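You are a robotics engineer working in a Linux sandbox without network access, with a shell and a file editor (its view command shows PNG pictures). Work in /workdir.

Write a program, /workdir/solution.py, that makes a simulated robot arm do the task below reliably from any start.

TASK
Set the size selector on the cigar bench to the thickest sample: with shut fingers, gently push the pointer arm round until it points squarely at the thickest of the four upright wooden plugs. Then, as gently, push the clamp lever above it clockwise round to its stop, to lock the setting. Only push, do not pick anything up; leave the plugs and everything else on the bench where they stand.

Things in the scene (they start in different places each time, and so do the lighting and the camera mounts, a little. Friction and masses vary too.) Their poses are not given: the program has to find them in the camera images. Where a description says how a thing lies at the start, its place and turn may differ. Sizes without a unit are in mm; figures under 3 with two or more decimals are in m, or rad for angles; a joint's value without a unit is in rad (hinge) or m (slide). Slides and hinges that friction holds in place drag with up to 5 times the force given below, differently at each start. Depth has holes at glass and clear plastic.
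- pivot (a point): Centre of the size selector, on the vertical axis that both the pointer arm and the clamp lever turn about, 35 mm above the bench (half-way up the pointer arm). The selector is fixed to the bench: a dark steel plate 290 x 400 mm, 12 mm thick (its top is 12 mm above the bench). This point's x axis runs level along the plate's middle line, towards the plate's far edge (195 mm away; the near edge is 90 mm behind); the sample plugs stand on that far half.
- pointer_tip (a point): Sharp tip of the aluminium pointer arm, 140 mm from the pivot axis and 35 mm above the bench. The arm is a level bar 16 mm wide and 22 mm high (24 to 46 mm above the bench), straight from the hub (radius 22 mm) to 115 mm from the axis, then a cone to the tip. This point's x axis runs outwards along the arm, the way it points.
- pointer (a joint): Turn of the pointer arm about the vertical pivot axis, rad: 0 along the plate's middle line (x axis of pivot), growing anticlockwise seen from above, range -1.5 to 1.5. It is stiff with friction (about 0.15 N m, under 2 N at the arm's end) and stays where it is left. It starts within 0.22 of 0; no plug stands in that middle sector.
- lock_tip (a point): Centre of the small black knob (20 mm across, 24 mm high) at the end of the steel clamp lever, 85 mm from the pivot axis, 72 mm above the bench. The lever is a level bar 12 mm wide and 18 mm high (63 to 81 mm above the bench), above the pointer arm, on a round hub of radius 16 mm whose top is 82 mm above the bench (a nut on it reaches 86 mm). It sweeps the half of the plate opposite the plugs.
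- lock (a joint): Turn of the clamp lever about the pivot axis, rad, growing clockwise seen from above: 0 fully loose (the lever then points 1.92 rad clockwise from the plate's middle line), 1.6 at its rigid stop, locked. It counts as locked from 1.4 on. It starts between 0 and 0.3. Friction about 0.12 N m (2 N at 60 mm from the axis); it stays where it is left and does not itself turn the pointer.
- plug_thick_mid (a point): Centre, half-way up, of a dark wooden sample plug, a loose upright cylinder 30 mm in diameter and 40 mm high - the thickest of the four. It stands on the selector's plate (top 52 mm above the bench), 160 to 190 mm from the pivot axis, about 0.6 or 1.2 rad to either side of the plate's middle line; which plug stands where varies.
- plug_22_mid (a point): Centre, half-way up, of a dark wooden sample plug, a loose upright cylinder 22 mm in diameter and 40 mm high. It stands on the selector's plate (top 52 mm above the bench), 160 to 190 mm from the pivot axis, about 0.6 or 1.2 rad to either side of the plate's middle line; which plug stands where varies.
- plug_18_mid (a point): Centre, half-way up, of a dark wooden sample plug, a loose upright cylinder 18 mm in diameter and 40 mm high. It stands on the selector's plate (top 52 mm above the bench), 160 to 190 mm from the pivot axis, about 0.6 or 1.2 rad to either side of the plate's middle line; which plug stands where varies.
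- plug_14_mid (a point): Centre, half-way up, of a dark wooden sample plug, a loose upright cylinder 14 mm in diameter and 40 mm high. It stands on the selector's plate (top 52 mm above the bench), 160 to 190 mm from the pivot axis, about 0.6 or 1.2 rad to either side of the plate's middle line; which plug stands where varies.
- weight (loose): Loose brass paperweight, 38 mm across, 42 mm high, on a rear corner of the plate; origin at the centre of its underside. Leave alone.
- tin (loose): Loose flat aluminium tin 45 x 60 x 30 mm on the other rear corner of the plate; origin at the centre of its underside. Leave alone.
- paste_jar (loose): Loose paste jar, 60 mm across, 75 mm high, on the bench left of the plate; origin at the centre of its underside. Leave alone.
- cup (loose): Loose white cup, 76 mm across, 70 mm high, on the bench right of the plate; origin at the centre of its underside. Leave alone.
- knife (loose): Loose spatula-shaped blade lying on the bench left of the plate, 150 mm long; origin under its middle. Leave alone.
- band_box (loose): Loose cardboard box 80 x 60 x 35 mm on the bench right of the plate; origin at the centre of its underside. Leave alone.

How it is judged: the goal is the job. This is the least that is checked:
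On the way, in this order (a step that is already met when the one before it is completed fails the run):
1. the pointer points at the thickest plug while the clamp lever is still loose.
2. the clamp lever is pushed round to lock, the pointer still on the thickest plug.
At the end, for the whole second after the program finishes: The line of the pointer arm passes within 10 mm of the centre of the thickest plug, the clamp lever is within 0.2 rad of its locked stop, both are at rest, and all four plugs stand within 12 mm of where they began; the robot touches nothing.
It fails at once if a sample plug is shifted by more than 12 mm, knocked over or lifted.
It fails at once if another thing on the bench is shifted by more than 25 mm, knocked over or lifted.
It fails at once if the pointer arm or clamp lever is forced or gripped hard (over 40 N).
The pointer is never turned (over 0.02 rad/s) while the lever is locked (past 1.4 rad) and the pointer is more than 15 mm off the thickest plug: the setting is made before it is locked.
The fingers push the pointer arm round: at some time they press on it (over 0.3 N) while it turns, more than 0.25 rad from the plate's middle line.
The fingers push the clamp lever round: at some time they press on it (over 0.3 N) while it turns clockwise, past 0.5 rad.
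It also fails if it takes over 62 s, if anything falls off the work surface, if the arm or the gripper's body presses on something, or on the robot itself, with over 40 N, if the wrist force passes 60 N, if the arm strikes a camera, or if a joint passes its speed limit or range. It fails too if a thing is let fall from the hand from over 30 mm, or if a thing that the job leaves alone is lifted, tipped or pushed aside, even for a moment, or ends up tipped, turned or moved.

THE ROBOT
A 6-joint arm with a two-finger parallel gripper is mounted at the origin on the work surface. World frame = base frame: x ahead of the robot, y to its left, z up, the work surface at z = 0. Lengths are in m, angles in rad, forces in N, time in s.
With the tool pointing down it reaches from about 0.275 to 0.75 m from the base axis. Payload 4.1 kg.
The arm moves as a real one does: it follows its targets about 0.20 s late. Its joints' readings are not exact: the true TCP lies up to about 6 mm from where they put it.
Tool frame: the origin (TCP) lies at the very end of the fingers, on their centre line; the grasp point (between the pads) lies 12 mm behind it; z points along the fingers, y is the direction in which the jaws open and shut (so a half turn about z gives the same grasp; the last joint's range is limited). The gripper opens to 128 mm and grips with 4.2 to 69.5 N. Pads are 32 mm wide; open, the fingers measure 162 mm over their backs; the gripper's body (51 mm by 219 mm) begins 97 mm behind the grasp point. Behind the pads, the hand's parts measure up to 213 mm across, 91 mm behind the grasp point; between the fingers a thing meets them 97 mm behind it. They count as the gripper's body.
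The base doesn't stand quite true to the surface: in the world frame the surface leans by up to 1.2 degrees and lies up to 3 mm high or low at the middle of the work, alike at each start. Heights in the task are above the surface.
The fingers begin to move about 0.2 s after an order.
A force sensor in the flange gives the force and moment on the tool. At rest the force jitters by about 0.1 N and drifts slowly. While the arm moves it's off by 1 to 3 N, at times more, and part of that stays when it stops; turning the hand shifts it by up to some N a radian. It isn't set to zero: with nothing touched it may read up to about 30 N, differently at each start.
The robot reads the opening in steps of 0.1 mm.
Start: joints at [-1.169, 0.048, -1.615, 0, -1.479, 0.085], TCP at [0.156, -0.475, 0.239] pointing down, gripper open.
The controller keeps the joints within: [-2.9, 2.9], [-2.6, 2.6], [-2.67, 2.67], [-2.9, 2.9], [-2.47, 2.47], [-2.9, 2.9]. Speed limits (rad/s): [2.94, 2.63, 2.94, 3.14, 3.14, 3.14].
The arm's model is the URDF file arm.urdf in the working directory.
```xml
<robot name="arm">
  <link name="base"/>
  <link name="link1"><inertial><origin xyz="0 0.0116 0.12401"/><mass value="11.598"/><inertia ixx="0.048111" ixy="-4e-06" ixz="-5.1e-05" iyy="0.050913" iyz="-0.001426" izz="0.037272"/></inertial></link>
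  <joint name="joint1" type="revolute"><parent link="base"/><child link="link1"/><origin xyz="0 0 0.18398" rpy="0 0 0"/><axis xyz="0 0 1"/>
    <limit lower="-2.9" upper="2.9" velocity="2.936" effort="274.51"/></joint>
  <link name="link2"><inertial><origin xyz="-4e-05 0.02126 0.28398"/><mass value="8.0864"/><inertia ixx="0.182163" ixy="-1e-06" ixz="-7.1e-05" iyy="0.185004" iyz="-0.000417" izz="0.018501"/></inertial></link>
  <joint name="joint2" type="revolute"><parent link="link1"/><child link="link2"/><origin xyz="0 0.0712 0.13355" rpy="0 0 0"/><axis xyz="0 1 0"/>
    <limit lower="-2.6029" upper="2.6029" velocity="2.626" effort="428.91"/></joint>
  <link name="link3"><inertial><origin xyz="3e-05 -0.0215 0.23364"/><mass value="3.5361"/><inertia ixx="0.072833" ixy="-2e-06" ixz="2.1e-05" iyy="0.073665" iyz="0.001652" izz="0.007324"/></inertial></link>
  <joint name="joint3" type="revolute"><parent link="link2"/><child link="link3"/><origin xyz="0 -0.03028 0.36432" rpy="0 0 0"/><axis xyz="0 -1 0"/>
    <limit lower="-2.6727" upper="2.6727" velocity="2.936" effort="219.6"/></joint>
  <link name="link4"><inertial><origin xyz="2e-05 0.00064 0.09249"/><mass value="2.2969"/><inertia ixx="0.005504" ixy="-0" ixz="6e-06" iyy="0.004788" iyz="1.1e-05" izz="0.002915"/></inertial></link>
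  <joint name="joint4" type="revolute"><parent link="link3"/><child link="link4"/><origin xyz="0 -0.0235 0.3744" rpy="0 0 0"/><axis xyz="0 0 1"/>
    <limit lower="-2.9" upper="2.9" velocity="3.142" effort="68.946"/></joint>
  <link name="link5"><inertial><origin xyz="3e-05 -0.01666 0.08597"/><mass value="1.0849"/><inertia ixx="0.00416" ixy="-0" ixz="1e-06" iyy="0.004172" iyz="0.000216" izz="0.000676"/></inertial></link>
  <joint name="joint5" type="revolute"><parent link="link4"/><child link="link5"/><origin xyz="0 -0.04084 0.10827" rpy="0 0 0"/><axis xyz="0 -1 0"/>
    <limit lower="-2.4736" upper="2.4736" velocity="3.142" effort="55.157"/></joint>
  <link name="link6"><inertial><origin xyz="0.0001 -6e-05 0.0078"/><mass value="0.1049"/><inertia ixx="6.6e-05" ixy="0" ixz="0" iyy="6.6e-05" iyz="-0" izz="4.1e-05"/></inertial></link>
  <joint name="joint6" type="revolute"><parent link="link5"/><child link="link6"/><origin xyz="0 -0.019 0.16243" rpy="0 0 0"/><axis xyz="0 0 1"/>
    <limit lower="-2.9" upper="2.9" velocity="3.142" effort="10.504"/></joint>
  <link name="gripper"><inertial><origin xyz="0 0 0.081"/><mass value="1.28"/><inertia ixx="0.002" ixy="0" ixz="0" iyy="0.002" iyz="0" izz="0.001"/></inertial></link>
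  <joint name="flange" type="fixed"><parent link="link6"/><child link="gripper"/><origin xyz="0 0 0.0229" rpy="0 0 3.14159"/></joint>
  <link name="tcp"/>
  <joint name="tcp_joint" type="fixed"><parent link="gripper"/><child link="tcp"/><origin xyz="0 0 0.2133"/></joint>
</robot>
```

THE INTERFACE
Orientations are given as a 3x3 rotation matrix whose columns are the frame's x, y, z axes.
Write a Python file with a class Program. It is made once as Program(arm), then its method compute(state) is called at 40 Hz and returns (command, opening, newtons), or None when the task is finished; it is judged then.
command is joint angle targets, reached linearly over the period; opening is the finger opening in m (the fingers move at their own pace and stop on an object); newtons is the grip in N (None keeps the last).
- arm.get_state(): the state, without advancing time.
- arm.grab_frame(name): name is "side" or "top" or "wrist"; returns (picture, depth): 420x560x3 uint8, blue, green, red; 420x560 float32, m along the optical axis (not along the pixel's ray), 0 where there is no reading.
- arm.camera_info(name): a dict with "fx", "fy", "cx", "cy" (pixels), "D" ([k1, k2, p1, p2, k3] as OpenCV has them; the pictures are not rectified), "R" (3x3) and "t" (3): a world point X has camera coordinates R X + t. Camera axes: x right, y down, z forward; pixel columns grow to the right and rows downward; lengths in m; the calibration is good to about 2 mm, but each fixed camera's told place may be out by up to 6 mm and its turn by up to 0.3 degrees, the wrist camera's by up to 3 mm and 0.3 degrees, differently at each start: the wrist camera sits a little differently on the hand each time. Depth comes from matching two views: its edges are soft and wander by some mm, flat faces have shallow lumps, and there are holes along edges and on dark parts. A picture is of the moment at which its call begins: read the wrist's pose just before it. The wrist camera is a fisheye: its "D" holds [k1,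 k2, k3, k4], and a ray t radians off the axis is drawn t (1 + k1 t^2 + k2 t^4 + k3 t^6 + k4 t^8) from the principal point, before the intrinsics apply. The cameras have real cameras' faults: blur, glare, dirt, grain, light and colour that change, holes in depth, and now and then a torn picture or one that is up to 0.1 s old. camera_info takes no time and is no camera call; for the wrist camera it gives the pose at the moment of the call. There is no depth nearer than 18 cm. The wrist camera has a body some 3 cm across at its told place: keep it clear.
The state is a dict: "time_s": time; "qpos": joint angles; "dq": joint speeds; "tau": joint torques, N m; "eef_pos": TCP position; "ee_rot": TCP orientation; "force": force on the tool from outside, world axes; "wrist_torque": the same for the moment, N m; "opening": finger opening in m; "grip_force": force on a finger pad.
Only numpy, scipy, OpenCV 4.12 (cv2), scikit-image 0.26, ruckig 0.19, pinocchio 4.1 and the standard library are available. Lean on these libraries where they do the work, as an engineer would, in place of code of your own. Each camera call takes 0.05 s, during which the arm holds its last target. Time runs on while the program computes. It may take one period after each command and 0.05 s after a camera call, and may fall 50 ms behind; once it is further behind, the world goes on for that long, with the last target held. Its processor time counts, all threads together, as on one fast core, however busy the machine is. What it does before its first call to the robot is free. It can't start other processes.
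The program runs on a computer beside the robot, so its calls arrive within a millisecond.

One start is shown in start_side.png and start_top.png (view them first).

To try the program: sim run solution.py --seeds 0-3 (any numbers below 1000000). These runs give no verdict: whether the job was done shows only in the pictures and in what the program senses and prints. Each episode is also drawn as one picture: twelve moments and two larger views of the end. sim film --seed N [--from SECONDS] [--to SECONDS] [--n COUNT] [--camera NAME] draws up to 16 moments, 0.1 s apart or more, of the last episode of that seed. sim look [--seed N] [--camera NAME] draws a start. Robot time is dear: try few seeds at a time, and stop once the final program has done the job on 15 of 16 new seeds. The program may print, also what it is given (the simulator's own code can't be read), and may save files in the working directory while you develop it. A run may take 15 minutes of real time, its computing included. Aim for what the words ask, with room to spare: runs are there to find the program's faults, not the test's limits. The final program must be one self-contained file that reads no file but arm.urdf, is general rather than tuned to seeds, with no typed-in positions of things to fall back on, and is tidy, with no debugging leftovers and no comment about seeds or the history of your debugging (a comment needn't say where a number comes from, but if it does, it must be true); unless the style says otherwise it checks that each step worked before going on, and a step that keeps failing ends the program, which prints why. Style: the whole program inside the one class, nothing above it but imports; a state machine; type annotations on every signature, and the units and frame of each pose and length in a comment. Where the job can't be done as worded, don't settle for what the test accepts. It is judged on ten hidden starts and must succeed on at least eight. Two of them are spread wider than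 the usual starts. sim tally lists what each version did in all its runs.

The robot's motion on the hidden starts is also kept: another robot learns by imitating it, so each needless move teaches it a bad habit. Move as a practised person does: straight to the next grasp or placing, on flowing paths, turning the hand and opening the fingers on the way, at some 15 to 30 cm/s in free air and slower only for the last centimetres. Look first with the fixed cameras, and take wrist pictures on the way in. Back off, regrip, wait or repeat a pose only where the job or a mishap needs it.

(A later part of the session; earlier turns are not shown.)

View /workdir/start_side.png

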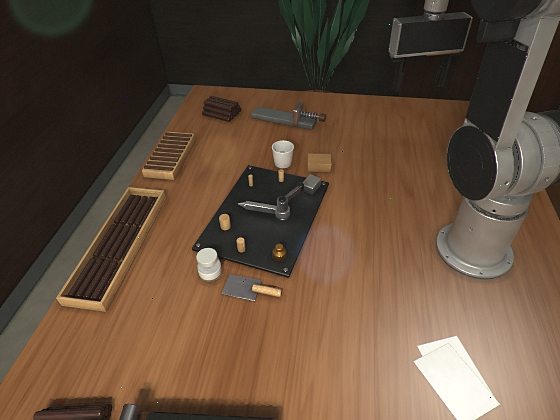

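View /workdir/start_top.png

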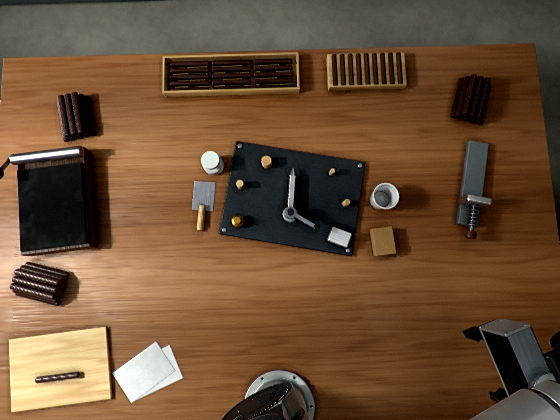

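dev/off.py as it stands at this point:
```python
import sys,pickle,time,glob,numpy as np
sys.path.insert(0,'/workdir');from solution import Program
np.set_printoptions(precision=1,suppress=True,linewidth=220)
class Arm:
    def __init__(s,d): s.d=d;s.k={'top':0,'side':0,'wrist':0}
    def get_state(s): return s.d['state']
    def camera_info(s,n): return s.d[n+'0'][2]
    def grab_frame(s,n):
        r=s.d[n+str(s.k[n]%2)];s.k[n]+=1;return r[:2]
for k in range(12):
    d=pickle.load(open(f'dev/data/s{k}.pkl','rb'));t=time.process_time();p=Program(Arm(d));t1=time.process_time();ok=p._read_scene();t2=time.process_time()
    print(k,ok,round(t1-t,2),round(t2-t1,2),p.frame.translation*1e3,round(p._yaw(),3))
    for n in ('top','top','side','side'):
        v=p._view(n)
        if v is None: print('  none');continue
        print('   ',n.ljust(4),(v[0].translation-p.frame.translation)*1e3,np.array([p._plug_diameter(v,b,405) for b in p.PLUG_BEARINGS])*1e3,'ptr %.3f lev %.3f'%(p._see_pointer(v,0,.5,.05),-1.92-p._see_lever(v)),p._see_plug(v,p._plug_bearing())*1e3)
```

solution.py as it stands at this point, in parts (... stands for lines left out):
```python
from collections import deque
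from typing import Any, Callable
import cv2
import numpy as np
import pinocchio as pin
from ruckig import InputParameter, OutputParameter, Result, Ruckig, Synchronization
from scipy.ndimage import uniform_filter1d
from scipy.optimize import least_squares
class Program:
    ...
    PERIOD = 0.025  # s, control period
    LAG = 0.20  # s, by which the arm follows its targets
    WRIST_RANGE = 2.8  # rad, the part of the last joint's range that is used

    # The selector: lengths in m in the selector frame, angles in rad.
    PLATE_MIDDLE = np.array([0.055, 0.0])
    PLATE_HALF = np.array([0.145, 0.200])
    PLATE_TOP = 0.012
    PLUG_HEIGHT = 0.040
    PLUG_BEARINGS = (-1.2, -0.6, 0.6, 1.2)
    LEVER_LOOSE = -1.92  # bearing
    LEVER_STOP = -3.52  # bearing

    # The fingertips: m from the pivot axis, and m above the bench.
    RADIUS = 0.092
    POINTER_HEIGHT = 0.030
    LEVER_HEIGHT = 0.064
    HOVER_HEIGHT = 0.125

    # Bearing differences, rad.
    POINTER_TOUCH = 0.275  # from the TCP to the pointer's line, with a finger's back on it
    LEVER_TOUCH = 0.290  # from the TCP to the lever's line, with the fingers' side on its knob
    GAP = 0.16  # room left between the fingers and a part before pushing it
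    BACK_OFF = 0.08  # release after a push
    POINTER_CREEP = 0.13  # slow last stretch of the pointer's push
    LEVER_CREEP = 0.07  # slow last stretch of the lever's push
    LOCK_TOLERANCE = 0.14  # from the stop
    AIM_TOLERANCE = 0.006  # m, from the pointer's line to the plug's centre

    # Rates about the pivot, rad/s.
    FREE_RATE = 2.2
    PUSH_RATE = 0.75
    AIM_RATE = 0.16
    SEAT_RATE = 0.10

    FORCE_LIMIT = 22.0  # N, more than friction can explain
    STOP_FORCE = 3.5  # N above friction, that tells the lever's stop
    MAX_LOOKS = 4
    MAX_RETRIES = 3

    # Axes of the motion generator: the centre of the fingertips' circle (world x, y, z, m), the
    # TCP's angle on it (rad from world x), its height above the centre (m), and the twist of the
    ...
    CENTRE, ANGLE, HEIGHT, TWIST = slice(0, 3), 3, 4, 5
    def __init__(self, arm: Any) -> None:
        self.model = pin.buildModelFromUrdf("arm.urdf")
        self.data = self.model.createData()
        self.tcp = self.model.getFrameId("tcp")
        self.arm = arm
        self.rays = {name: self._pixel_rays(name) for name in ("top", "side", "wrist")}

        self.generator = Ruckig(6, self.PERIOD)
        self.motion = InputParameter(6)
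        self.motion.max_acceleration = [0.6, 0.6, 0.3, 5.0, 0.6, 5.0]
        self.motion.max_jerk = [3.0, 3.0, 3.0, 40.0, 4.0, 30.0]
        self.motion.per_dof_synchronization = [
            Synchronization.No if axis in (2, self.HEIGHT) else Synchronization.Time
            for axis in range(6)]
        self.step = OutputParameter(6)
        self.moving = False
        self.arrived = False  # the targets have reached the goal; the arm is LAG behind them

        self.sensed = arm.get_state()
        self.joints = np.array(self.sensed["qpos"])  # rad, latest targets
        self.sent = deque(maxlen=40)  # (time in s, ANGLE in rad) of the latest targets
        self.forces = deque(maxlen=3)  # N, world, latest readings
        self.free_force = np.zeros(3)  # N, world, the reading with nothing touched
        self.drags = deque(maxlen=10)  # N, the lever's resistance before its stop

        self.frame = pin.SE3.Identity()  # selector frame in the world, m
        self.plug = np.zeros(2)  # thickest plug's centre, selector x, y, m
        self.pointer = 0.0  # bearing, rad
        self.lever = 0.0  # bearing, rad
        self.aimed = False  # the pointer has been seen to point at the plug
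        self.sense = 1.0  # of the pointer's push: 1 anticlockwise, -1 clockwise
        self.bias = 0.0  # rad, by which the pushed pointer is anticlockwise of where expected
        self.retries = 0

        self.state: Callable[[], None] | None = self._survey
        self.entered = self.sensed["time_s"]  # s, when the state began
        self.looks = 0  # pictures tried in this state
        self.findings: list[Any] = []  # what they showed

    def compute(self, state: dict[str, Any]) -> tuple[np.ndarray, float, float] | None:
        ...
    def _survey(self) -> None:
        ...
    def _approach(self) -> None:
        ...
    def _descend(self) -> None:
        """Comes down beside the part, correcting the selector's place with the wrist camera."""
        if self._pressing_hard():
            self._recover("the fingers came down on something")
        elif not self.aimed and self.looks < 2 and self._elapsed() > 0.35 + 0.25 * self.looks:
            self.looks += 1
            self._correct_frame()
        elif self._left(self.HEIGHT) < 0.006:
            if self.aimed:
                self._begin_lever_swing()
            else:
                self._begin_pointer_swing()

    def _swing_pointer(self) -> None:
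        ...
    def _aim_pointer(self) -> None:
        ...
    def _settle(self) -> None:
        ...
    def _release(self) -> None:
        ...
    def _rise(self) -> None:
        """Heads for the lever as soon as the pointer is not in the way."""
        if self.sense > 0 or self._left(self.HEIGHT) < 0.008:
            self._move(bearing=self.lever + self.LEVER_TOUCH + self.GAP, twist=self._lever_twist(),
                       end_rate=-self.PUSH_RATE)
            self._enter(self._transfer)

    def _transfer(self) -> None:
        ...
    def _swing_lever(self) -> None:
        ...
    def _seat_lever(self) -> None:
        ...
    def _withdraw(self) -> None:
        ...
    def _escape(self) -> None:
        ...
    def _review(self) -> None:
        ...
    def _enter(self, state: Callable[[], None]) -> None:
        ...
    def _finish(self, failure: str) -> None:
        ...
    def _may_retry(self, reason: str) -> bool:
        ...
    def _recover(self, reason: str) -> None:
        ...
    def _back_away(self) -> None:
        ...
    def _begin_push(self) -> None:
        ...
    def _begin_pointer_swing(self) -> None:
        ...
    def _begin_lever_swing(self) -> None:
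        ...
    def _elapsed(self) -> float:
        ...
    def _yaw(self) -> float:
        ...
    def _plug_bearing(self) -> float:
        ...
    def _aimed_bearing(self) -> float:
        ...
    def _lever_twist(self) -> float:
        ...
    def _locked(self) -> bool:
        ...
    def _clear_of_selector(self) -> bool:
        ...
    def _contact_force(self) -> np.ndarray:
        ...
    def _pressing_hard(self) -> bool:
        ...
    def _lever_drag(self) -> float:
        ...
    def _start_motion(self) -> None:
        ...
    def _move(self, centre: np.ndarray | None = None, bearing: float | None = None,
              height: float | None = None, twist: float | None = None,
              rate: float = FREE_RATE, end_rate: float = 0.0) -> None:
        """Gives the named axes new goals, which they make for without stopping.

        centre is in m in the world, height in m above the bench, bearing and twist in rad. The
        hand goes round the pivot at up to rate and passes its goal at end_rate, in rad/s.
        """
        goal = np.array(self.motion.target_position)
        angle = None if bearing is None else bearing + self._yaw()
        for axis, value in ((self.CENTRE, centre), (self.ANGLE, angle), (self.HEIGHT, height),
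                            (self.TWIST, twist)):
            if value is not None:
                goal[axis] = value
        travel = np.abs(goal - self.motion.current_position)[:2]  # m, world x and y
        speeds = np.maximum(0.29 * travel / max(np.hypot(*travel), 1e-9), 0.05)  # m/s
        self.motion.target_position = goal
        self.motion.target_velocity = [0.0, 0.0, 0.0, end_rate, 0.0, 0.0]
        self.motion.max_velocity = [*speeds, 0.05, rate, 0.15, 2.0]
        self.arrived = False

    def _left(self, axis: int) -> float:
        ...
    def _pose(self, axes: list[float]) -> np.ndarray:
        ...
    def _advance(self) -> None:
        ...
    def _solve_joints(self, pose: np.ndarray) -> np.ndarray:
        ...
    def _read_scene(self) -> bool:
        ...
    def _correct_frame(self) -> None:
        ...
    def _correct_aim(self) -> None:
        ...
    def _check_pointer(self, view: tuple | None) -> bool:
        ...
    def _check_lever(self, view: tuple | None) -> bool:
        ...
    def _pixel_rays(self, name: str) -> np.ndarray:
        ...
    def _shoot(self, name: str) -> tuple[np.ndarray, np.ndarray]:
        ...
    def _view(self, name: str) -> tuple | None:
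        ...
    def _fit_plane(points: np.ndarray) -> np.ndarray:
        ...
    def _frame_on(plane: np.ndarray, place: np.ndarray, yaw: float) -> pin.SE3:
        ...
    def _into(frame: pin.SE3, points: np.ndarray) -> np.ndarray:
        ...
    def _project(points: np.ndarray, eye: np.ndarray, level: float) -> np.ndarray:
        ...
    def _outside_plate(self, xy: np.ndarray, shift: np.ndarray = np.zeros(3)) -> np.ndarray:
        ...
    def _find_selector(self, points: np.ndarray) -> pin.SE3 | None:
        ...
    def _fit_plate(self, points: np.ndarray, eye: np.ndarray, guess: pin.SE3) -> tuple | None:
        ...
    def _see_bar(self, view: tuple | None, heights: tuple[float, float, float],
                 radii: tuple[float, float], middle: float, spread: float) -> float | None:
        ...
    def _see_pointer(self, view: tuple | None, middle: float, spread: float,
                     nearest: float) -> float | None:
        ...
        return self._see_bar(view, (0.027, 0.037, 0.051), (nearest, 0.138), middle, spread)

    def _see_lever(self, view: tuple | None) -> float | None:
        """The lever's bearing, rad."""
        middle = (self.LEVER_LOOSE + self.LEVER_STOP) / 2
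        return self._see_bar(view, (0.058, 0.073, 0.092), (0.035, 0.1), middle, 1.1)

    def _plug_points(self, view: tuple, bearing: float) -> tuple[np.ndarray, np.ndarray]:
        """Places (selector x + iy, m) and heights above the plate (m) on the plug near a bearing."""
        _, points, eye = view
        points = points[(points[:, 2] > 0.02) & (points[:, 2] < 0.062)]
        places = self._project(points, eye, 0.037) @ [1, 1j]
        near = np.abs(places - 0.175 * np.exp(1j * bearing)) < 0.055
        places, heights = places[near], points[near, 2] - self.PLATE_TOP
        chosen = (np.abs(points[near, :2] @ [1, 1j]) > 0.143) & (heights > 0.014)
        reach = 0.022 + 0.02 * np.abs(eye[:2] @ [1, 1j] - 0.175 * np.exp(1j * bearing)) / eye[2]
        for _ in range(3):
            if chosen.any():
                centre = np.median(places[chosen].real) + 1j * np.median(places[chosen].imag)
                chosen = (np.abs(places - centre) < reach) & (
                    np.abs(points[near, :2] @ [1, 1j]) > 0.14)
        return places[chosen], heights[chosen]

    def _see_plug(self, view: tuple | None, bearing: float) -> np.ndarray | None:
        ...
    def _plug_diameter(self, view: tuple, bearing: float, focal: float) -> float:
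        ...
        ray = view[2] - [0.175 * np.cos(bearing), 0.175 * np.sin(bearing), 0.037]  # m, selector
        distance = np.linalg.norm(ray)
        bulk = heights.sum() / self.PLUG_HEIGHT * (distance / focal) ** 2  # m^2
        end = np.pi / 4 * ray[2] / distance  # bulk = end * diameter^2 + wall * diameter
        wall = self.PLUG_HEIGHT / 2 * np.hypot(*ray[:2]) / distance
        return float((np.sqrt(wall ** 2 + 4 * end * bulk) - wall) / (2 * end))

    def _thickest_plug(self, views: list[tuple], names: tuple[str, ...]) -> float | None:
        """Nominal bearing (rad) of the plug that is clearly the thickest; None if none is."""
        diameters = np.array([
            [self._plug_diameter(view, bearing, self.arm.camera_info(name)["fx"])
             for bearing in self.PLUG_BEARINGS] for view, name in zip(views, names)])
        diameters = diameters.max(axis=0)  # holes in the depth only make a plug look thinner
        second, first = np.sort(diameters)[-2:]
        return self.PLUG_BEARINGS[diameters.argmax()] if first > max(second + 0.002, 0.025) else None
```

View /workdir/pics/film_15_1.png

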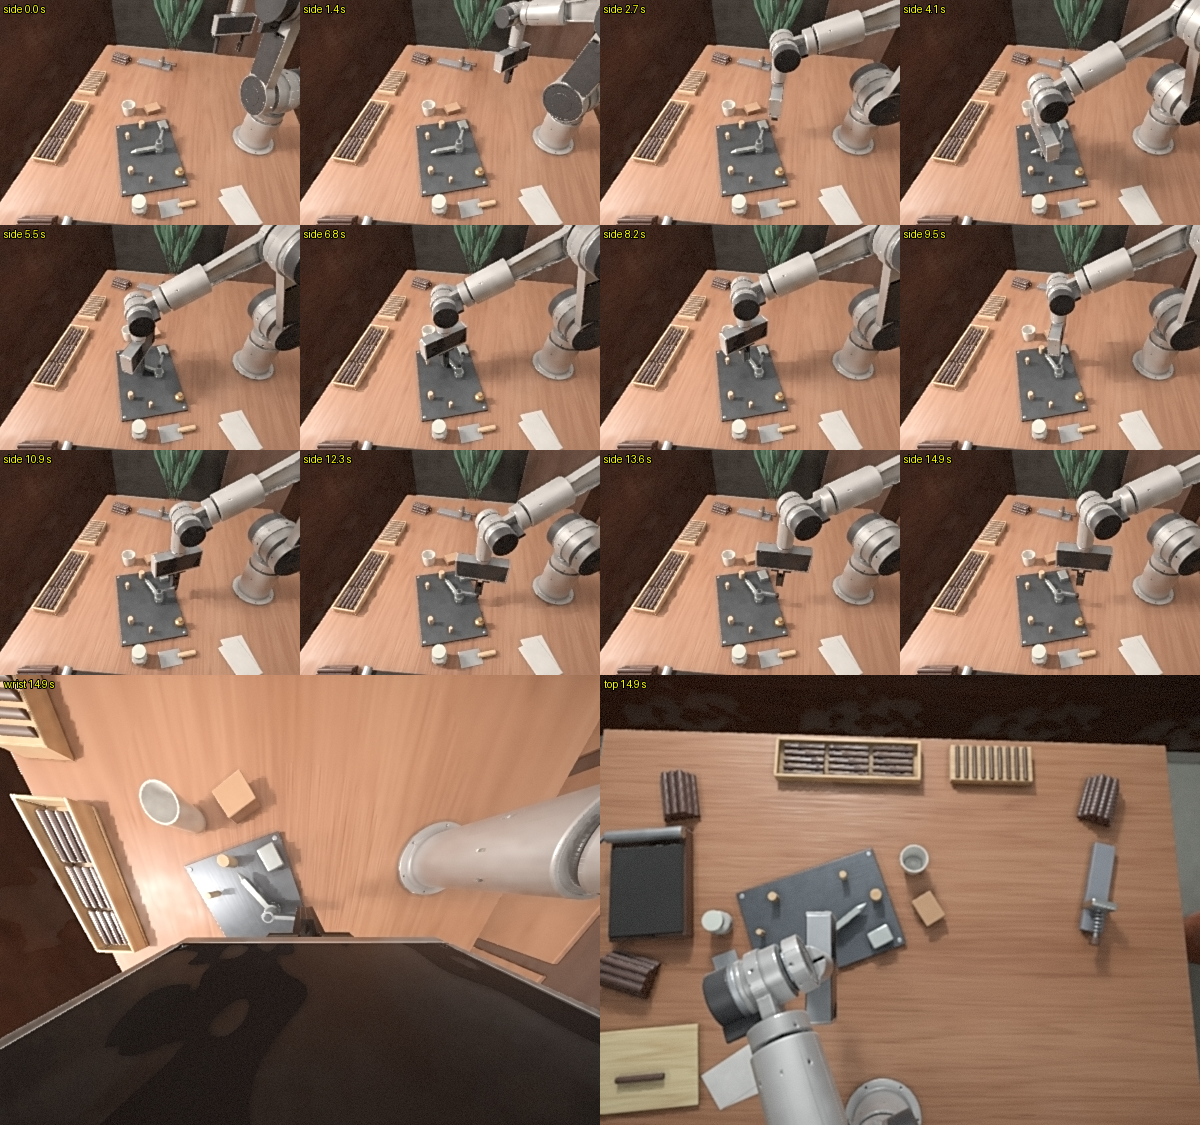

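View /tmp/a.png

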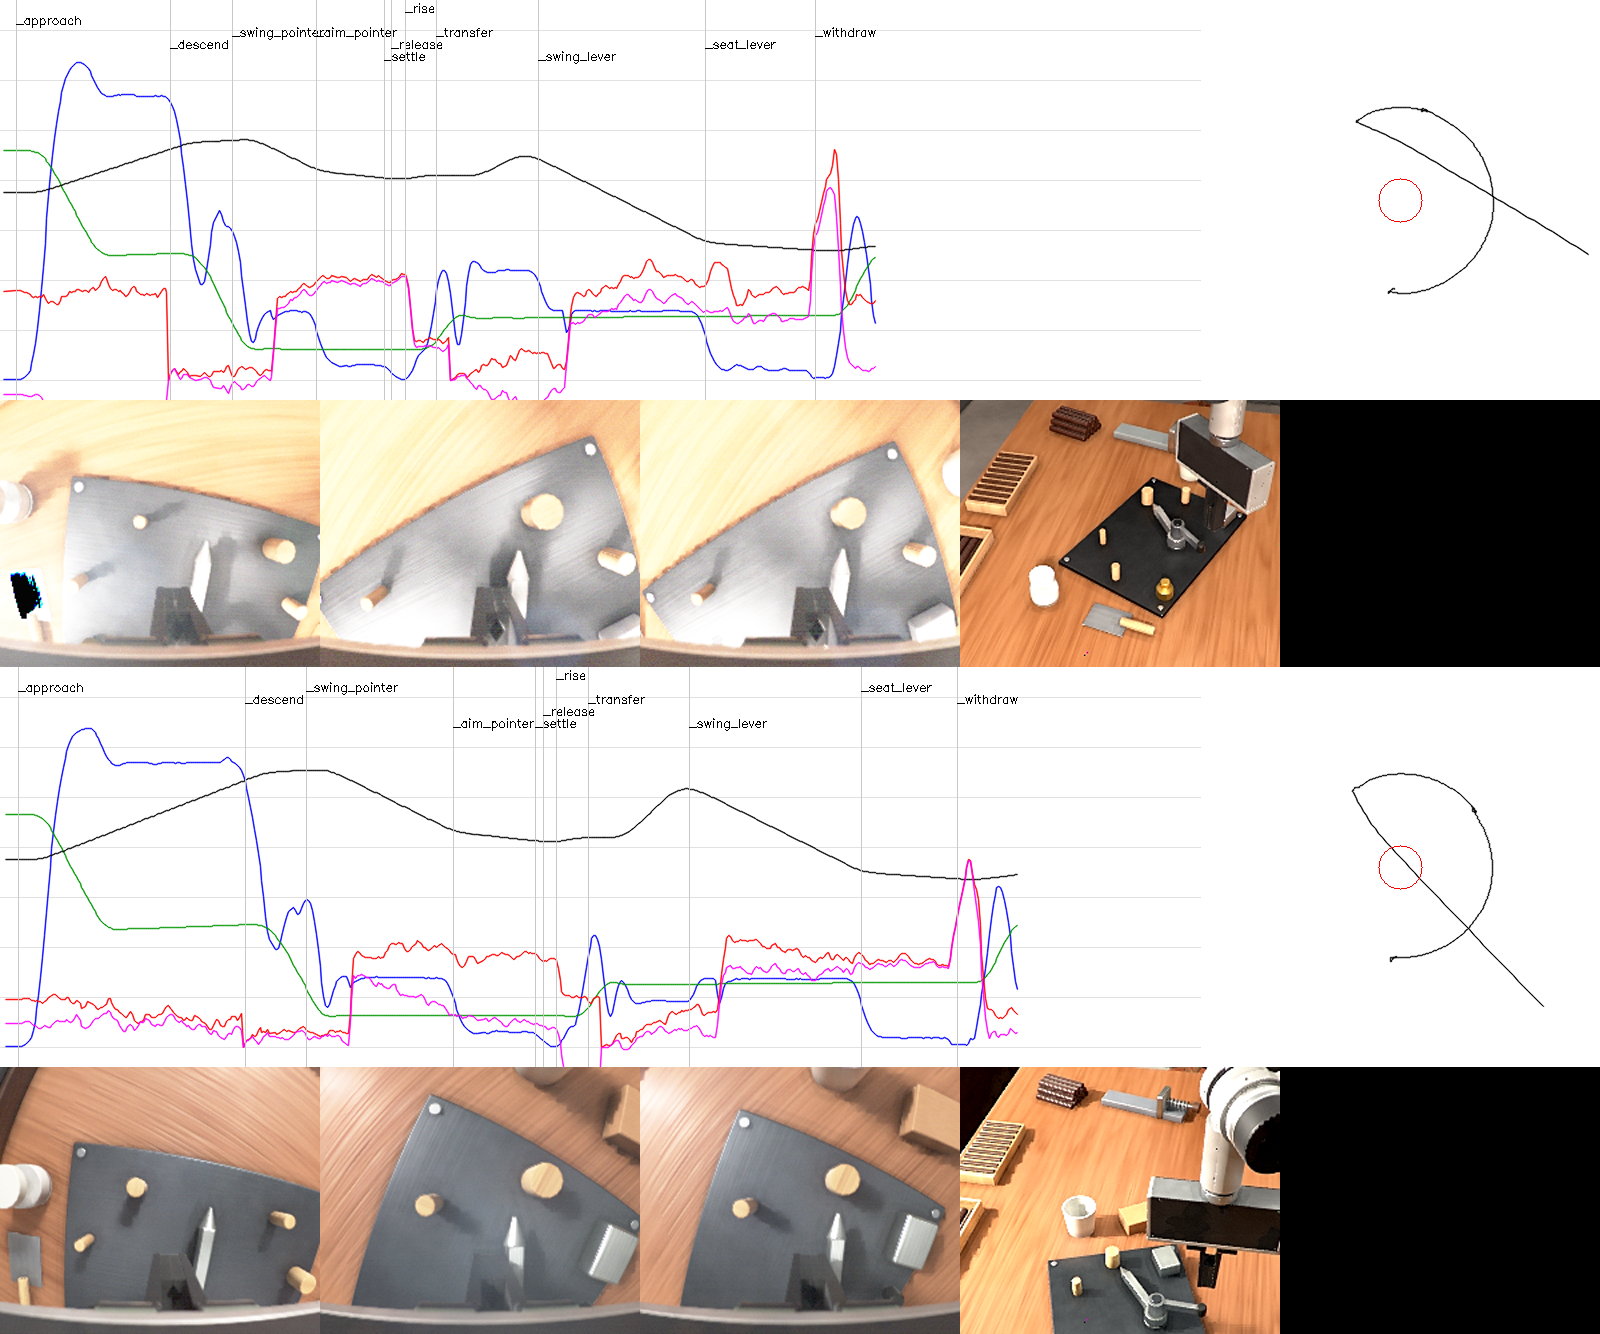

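```bash
cd /workdir; cat > dev/ov.py <<'E'
import sys,pickle,numpy as np,cv2,pinocchio as pin
sys.path.insert(0,'/workdir');from solution import Program
class Arm:
    def __init__(s,fr): s.fr=fr;s.cur=None
    def get_state(s): return s.fr[0][5]
    def camera_info(s,n): return s.cur[4] if s.cur else [f for f in s.fr if f[0]==n][0][4]
    def grab_frame(s,n): return s.cur[2:4]
def load(name):
    log,fr,plug=pickle.load(open(f'dev/data/r_{name}.pkl','rb'));a=Arm(fr);p=Program(a);p._read_scene if 0 else 0
    p.frame=pin.SE3(log[-1][5]);p.plug=plug;return log,fr,a,p
if __name__=='__main__':
  rows=[]
  for name in sys.argv[1:]:
    log,fr,a,p=load(name);row=[]
    for f in [[f for f in fr if f[1]=='_aim_pointer'][-1],[f for f in fr if f[1]=='_transfer'][-1]]:
        a.cur=f;v=p._view('wrist');i=f[4]
        th=p._see_pointer(v,p._plug_bearing(),.3,.114 if f[1]=='_aim_pointer' else .09);pl=p._see_plug(v,p._plug_bearing())
        pl=p.plug if pl is None else pl
        K=np.array([[i['fx'],0,i['cx']],[0,i['fy'],i['cy']],[0,0,1]])
        def px(L):
            W=np.array(L)@v[0].rotation.T+v[0].translation;C=W@i['R'].T+i['t']
            return cv2.fisheye.projectPoints(C[:,None],np.zeros(3),np.zeros(3),K,i['D'])[0][:,0]
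        c=px([[.14*np.cos(th),.14*np.sin(th),.035]])[0].astype(int)-[25,32];S=8
        u=np.array([np.cos(th),np.sin(th)]);w=np.array([-u[1],u[0]])
        H=((p.rays['wrist']*f[3].ravel()[:,None]-i['t'])@i['R']-v[0].translation)@v[0].rotation[:,2]
        h=cv2.applyColorMap(np.clip((H.reshape(420,560)+.0)/.06*255,0,255).astype('u1'),cv2.COLORMAP_TURBO);h[f[3]==0]=0
        for im in (f[2],h):
            o=cv2.resize(im[c[1]:c[1]+64,c[0]:c[0]+50],None,fx=S,fy=S,interpolation=cv2.INTER_CUBIC if im is f[2] else 0)
            for L in ([[*(u*r+w*l),z] for r,l,z in[(.09,.008,.046),(.115,.008,.046),(.14,0,.035),(.115,-.008,.046),(.09,-.008,.046)]],[[*(pl+.015*np.array([np.cos(t),np.sin(t)])),.052] for t in np.linspace(0,6.3,30)]):
                cv2.polylines(o,[((px(L)-c+.5)*S).astype('i4')],False,(0,0,255),1,cv2.LINE_AA)
            row.append(o)
    rows.append(np.hstack(row))
  cv2.imwrite('/tmp/a.png',np.vstack(rows))
E
python dev/ov.py 485_-153 463_168
```

View /tmp/a.png

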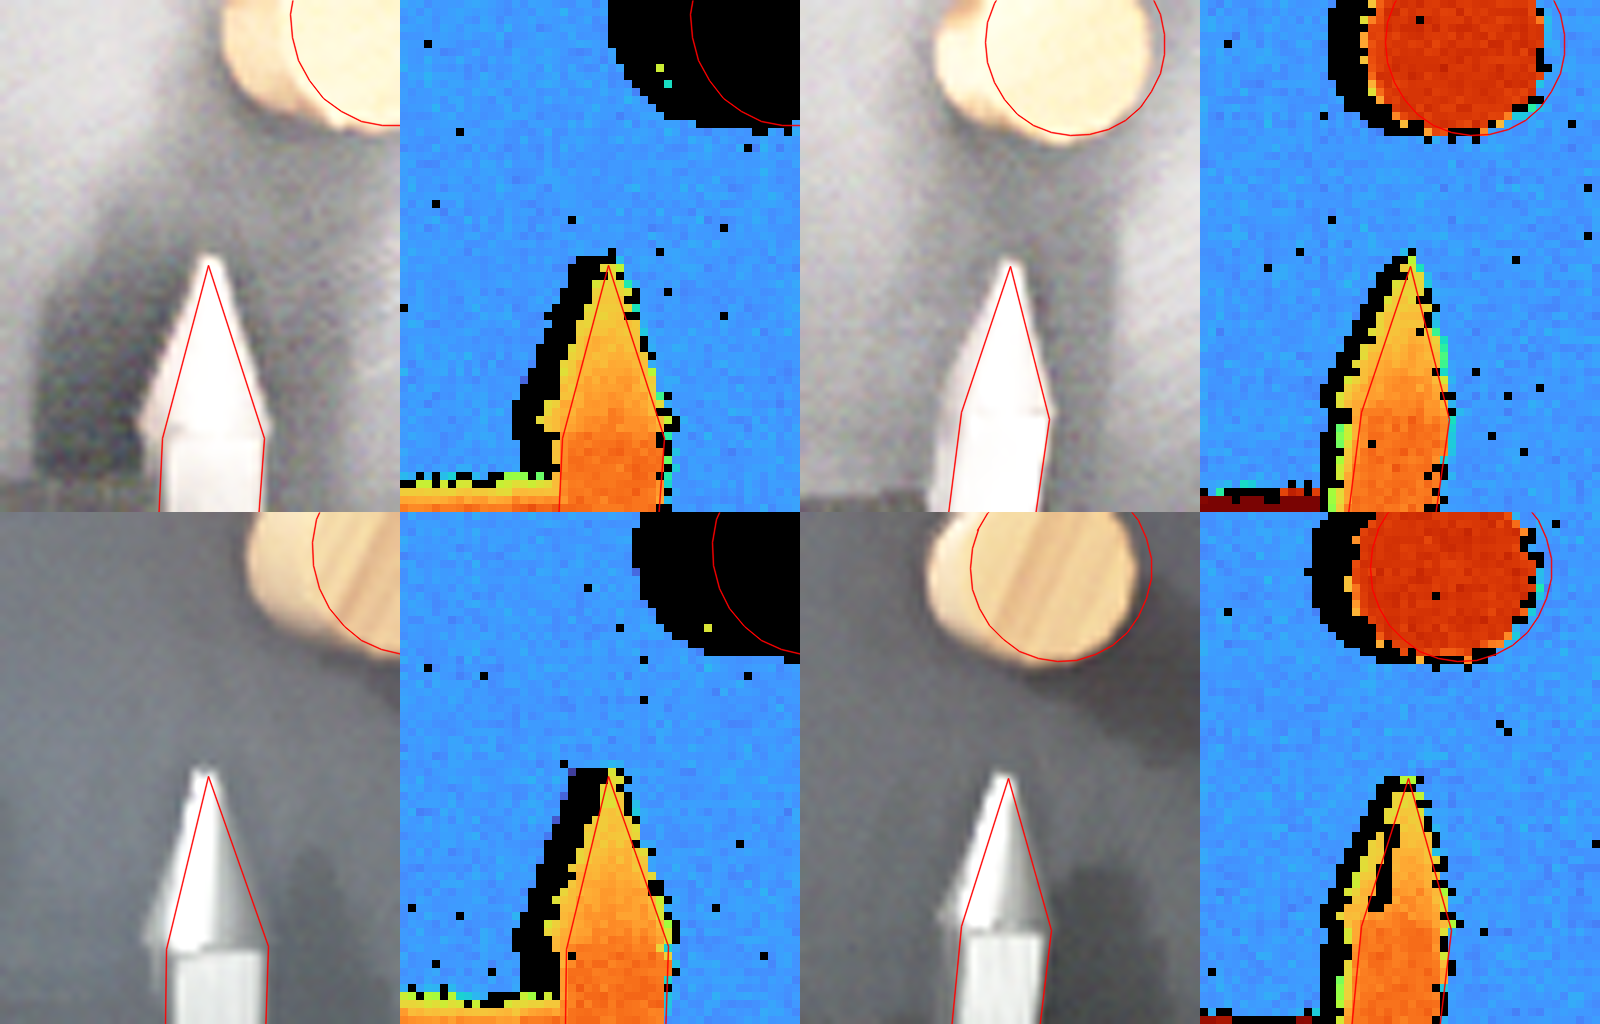

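```bash
cd /workdir; python - <<'E'
s=open('solution.py').read()
a=s.index("    def _plug_points(");b=s.index("    def _thickest_plug(")
s=s[:a]+'''    def _plug_points(self, view: tuple, bearing: float) -> np.ndarray:
        """The points (m, selector) on the plug that stands near a bearing (rad)."""
        _, points, eye = view
        points = points[(points[:, 2] > 0.02) & (points[:, 2] < 0.062)]
        points = points[np.hypot(points[:, 0], points[:, 1]) > 0.141]  # beyond the pointer's tip
        places = self._project(points, eye, 0.037)
        centre = self.PLUG_RING * np.array([np.cos(bearing), np.sin(bearing)])
        reach = 0.022 + 0.02 * np.linalg.norm(eye[:2] - centre) / eye[2]  # m, more if seen aslant
        chosen = (np.linalg.norm(places - centre, axis=1) < 0.055) & (points[:, 2] > 0.026)
        for _ in range(3):
            if chosen.any():
                chosen = np.linalg.norm(places - np.median(places[chosen], axis=0), axis=1) < reach
        return points[chosen]

    def _see_plug(self, view: tuple | None, bearing: float) -> np.ndarray | None:
        """Centre (selector x, y, m) of the top of the plug near a bearing; None if not seen."""
        if view is None:
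            return None
        points = self._plug_points(view, bearing)
        top = points[points[:, 2] > 0.041]
        return self._project(top, view[2], 0.05).mean(axis=0) if len(top) >= 25 else None

    def _plug_diameter(self, view: tuple, bearing: float, focal: float) -> float:
        """Diameter (m) of the plug near a bearing, from its bulk seen at a focal length (px)."""
        heights = self._plug_points(view, bearing)[:, 2] - self.PLATE_TOP
        ray = view[2] - self.PLUG_RING * np.array([np.cos(bearing), np.sin(bearing), 0.0])  # m
        distance = np.linalg.norm(ray)
        bulk = heights.sum() / self.PLUG_HEIGHT * (distance / focal) ** 2  # m^2
        end = np.pi / 4 * ray[2] / distance  # bulk = end * diameter^2 + wall * diameter
        wall = self.PLUG_HEIGHT / 2 * np.hypot(*ray[:2]) / distance
        return float((np.sqrt(wall ** 2 + 4 * end * bulk) - wall) / (2 * end))

'''+s[b:]
s=s.replace("""    PLUG_HEIGHT = 0.040
""","""    PLUG_HEIGHT = 0.040
    PLUG_RING = 0.175  # the plugs' mean distance from the pivot axis
""")
s=s.replace("first > max(second + 0.002, 0.025)","first > max(second + 0.002, 0.026)")
s=s.replace("""        self.motion.per_dof_synchronization = [
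            Synchronization.No if axis in (2, self.HEIGHT) else Synchronization.Time
            for axis in range(6)]
""","")
s=s.replace("""rate, 0.15, 2.0]
""","""rate, 0.15, 2.3]
        # The height goes at its own pace, except on a straight run to a new centre and height.
        apart = (2,) if centre is not None and height is not None else (2, self.HEIGHT)
        self.motion.per_dof_synchronization = [
            Synchronization.No if axis in apart else Synchronization.Time for axis in range(6)]
""")
s=s.replace("[0.6, 0.6, 0.3, 5.0, 0.6, 5.0]","[0.6, 0.6, 0.3, 5.0, 0.6, 7.0]").replace("40.0, 4.0, 30.0]","40.0, 4.0, 40.0]")
s=s.replace("self._left(self.HEIGHT) < 0.006","self._left(self.HEIGHT) < 0.012").replace("self._left(self.HEIGHT) < 0.008","self._left(self.HEIGHT) < 0.015")
s=s.replace("FORCE_LIMIT = 22.0","FORCE_LIMIT = 25.0").replace("LEVER_TOUCH = 0.290","LEVER_TOUCH = 0.275").replace("LEVER_CREEP = 0.07","LEVER_CREEP = 0.06").replace("SEAT_RATE = 0.10","SEAT_RATE = 0.08")
open('solution.py','w').write(s)
E
OMP_NUM_THREADS=1 python dev/off.py | grep -v "^   " ;OMP_NUM_THREADS=1 python dev/off.py | head -25; cat solution.py dev/tail.py > dev/spy.py; sim run dev/spy.py --seeds 3-6
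```

```text
0 True 0.13 0.14 [ 485.6 -153.2    5.4] -0.391
1 True 0.12 0.15 [480.5 -62.1   4.3] 0.067
2 True 0.08 0.1 [544.3  61.1  -3.9] -0.339
3 True 0.09 0.1 [ 501.1 -112.1    4.2] -0.323
4 True 0.08 0.1 [462.9 169.2  -4.1] 0.355
5 True 0.08 0.1 [534.1 170.   -8. ] -0.176
6 True 0.08 0.11 [ 527.5 -150.4    1.5] -0.1
7 True 0.09 0.15 [534.3  15.3   0.8] -0.218
8 True 0.13 0.15 [470.5  80.6   1.7] 0.228
9 True 0.13 0.13 [507.3  14.5   0.4] 0.223
10 True 0.07 0.08 [523.8 -45.8  -0.4] -0.371
11 True 0.11 0.13 [ 481.  -120.    -1.8] -0.274
0 True 0.13 0.14 [ 485.6 -153.2    5.4] -0.391
    top  [ 0.4 -0.1  0.4] [20.1 30.8 16.  17.6] ptr 0.039 lev 0.113 [147.1 -97.1]
    top  [ 0.3 -0.3  0.3] [20.4 30.  15.2 16.5] ptr 0.055 lev 0.107 [146.3 -96.1]
    side [  0.   -2.4 -11.2] [16.8 29.4 13.6 16.4] ptr 0.022 lev 0.087 [145.8 -94.3]
    side [  0.6  -1.6 -11.7] [18.1 29.4 12.9 16.3] ptr 0.021 lev 0.075 [146.4 -95.2]
1 True 0.09 0.1 [480.5 -62.1   4.3] 0.067
    top  [-0.1  0.3 -0.1] [13.6 30.3 21.5 19.4] ptr 0.071 lev 0.235 [136.9 -94. ]
    top  [-0.1  0.2  0.2] [12.7 28.9 22.2 19.4] ptr 0.078 lev 0.245 [137.3 -93.9]
    side [ 2.9  3.9 -3. ] [13.4 29.  19.3 17.6] ptr 0.086 lev 0.226 [140.1 -87.1]
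    side [ 3.5  3.9 -3.1] [14.  29.2 20.1 18. ] ptr 0.078 lev 0.235 [138.3 -87.2]
2 True 0.08 0.09 [544.3  61.1  -3.9] -0.339
    top  [-0.5 -0.2 -0.2] [29.2 13.2 20.1 17.1] ptr -0.131 lev 0.130 [  65.3 -164.1]
    top  [-0.7 -0.7 -0.1] [27.9 15.9 19.3 18.6] ptr -0.127 lev 0.123 [  65.7 -164.8]
    side [ 1.4 -1.   0.8] [26.8  9.8 19.6 15.9] ptr -0.142 lev 0.118 [  60.7 -159.5]
    side [ 1.8 -1.5  0.6] [28.9 11.6 20.7 17.8] ptr -0.147 lev 0.143 [  61.3 -161.6]
3 True 0.08 0.1 [ 501.1 -112.1    4.2] -0.323
    top  [0.  0.2 0. ] [14.5 32.1 21.  18.2] ptr 0.140 lev 0.134 [ 135.6 -103.6]
    top  [-0.9  0.8 -0.3] [15.2 29.9 21.8 16.5] ptr 0.135 lev 0.117 [ 137.1 -103.9]
    side [ 1.9  2.8 -2.8] [11.7 24.2 19.2 17.3] ptr 0.148 lev 0.180 [134.4 -95.7]
    side [ 3.2  3.9 -2.5] [ 9.2 28.  20.1 18.4] ptr 0.148 lev 0.164 [133.  -99.5]
4 True 0.09 0.11 [462.9 169.2  -4.1] 0.355
    top  [-0.2 -0.3 -0.2] [30.1 19.8 21.9 15.3] ptr 0.019 lev 0.056 [  59.6 -162.1]
    top  [ 0.1 -0.4 -0.2] [29.4 18.8 23.4 15.3] ptr 0.041 lev 0.046 [  59.7 -163.6]
    side [ 3.1 -6.5  2.7] [27.9 18.  21.8 13.4] ptr 0.051 lev 0.076 [  61.7 -158.7]
    side [ 2.6 -6.2  2.6] [26.8 15.3 22.1 14. ] ptr 0.037 lev 0.057 [  62.3 -159.6]
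seed 3: ran (12.67 s, 0.05 s of it while the program computed)
  peaks (forces smoothed over 0.04 s; joint_speed as a share of its limit): {'wrist_N': 18.3, 'joint_speed': 0.29}
  printed:
    frame [ 4.   2.  -0.7] h 0.125
    frame [-0.2 -0.1  0. ] h 0.094
    aim [0.024] sense -1.0 left 0.117
    aim [0.024 0.02 ] sense -1.0 left 0.093
    The pointer's line passes -2.4 mm from the plug's centre.
    The lever is +0.01 rad from its stop.
    Set to the thickest plug and locked.
    _approach@0.05 _descend@2.50 _swing_pointer@3.27 _aim_pointer@4.45 _settle@5.45 _release@5.58 _rise@5.75 _transfer@6.10 _swing_lever@7.30 _seat_lever@9.38 _withdraw@10.50
    480_-61 yaw 0.07 plug -0.60
seed 4: ran (13.87 s, 0.12 s of it while the program computed)
  peaks (forces smoothed over 0.04 s; joint_speed as a share of its limit): {'wrist_N': 11.6, 'joint_speed': 0.49}
  printed:
    frame [ 8.6 -3.1  3.8] h 0.125
    frame [-0.4 -0.3  0. ] h 0.091
    aim [0.034] sense -1.0 left 0.124
    aim [0.034 0.036] sense -1.0 left 0.104
    The pointer's line passes +0.4 mm from the plug's centre.
    The lever is -0.02 rad from its stop.
    Set to the thickest plug and locked.
    _approach@0.07 _descend@2.92 _swing_pointer@3.69 _aim_pointer@5.39 _settle@6.47 _release@6.59 _rise@6.77 _transfer@7.12 _swing_lever@8.32 _seat_lever@10.54 _withdraw@11.72
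    543_61 yaw -0.34 plug -1.19
seed 5: ran (14.51 s, 0.06 s of it while the program computed)
  peaks (forces smoothed over 0.04 s; joint_speed as a share of its limit): {'wrist_N': 12.99, 'joint_speed': 0.38}
  printed:
    frame [ 5.2 -0.9  6.3] h 0.125
    frame [-0.1 -0.1  0. ] h 0.088
    aim [-0.051] sense 1.0 left 0.144
    aim [-0.051 -0.051] sense 1.0 left 0.124
    The pointer's line passes +1.0 mm from the plug's centre.
    The lever is -0.02 rad from its stop.
    Set to the thickest plug and locked.
    _approach@0.06 _descend@2.96 _swing_pointer@3.73 _aim_pointer@5.71 _settle@6.91 _release@7.01 _rise@7.18 _transfer@7.21 _swing_lever@8.68 _seat_lever@10.93 _withdraw@12.36
    534_169 yaw -0.17 plug 1.17
seed 6: ran (12.72 s, 0.1 s of it while the program computed)
  peaks (forces smoothed over 0.04 s; joint_speed as a share of its limit): {'wrist_N': 21.64, 'joint_speed': 0.28}
  printed:
    frame [ 2.7 -1.7  5.2] h 0.125
    frame [-0.2  0.2  0. ] h 0.088
    aim [0.002] sense 1.0 left 0.090
    aim [ 0.002 -0.002] sense 1.0 left 0.070
    The pointer's line passes +2.9 mm from the plug's centre.
    The lever is -0.02 rad from its stop.
    Set to the thickest plug and locked.
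    _approach@0.05 _descend@2.27 _swing_pointer@3.05 _aim_pointer@4.45 _settle@5.30 _release@5.40 _rise@5.58 _transfer@5.60 _swing_lever@6.90 _seat_lever@8.95 _withdraw@10.55
    527_-151 yaw -0.10 plug 0.64
seed 3 drawn, picture: /workdir/pics/film_19_3.png
seed 4 drawn, picture: /workdir/pics/film_19_4.png
seed 5 drawn, picture: /workdir/pics/film_19_5.png
seed 6 drawn, picture: /workdir/pics/film_19_6.png
4 run
```

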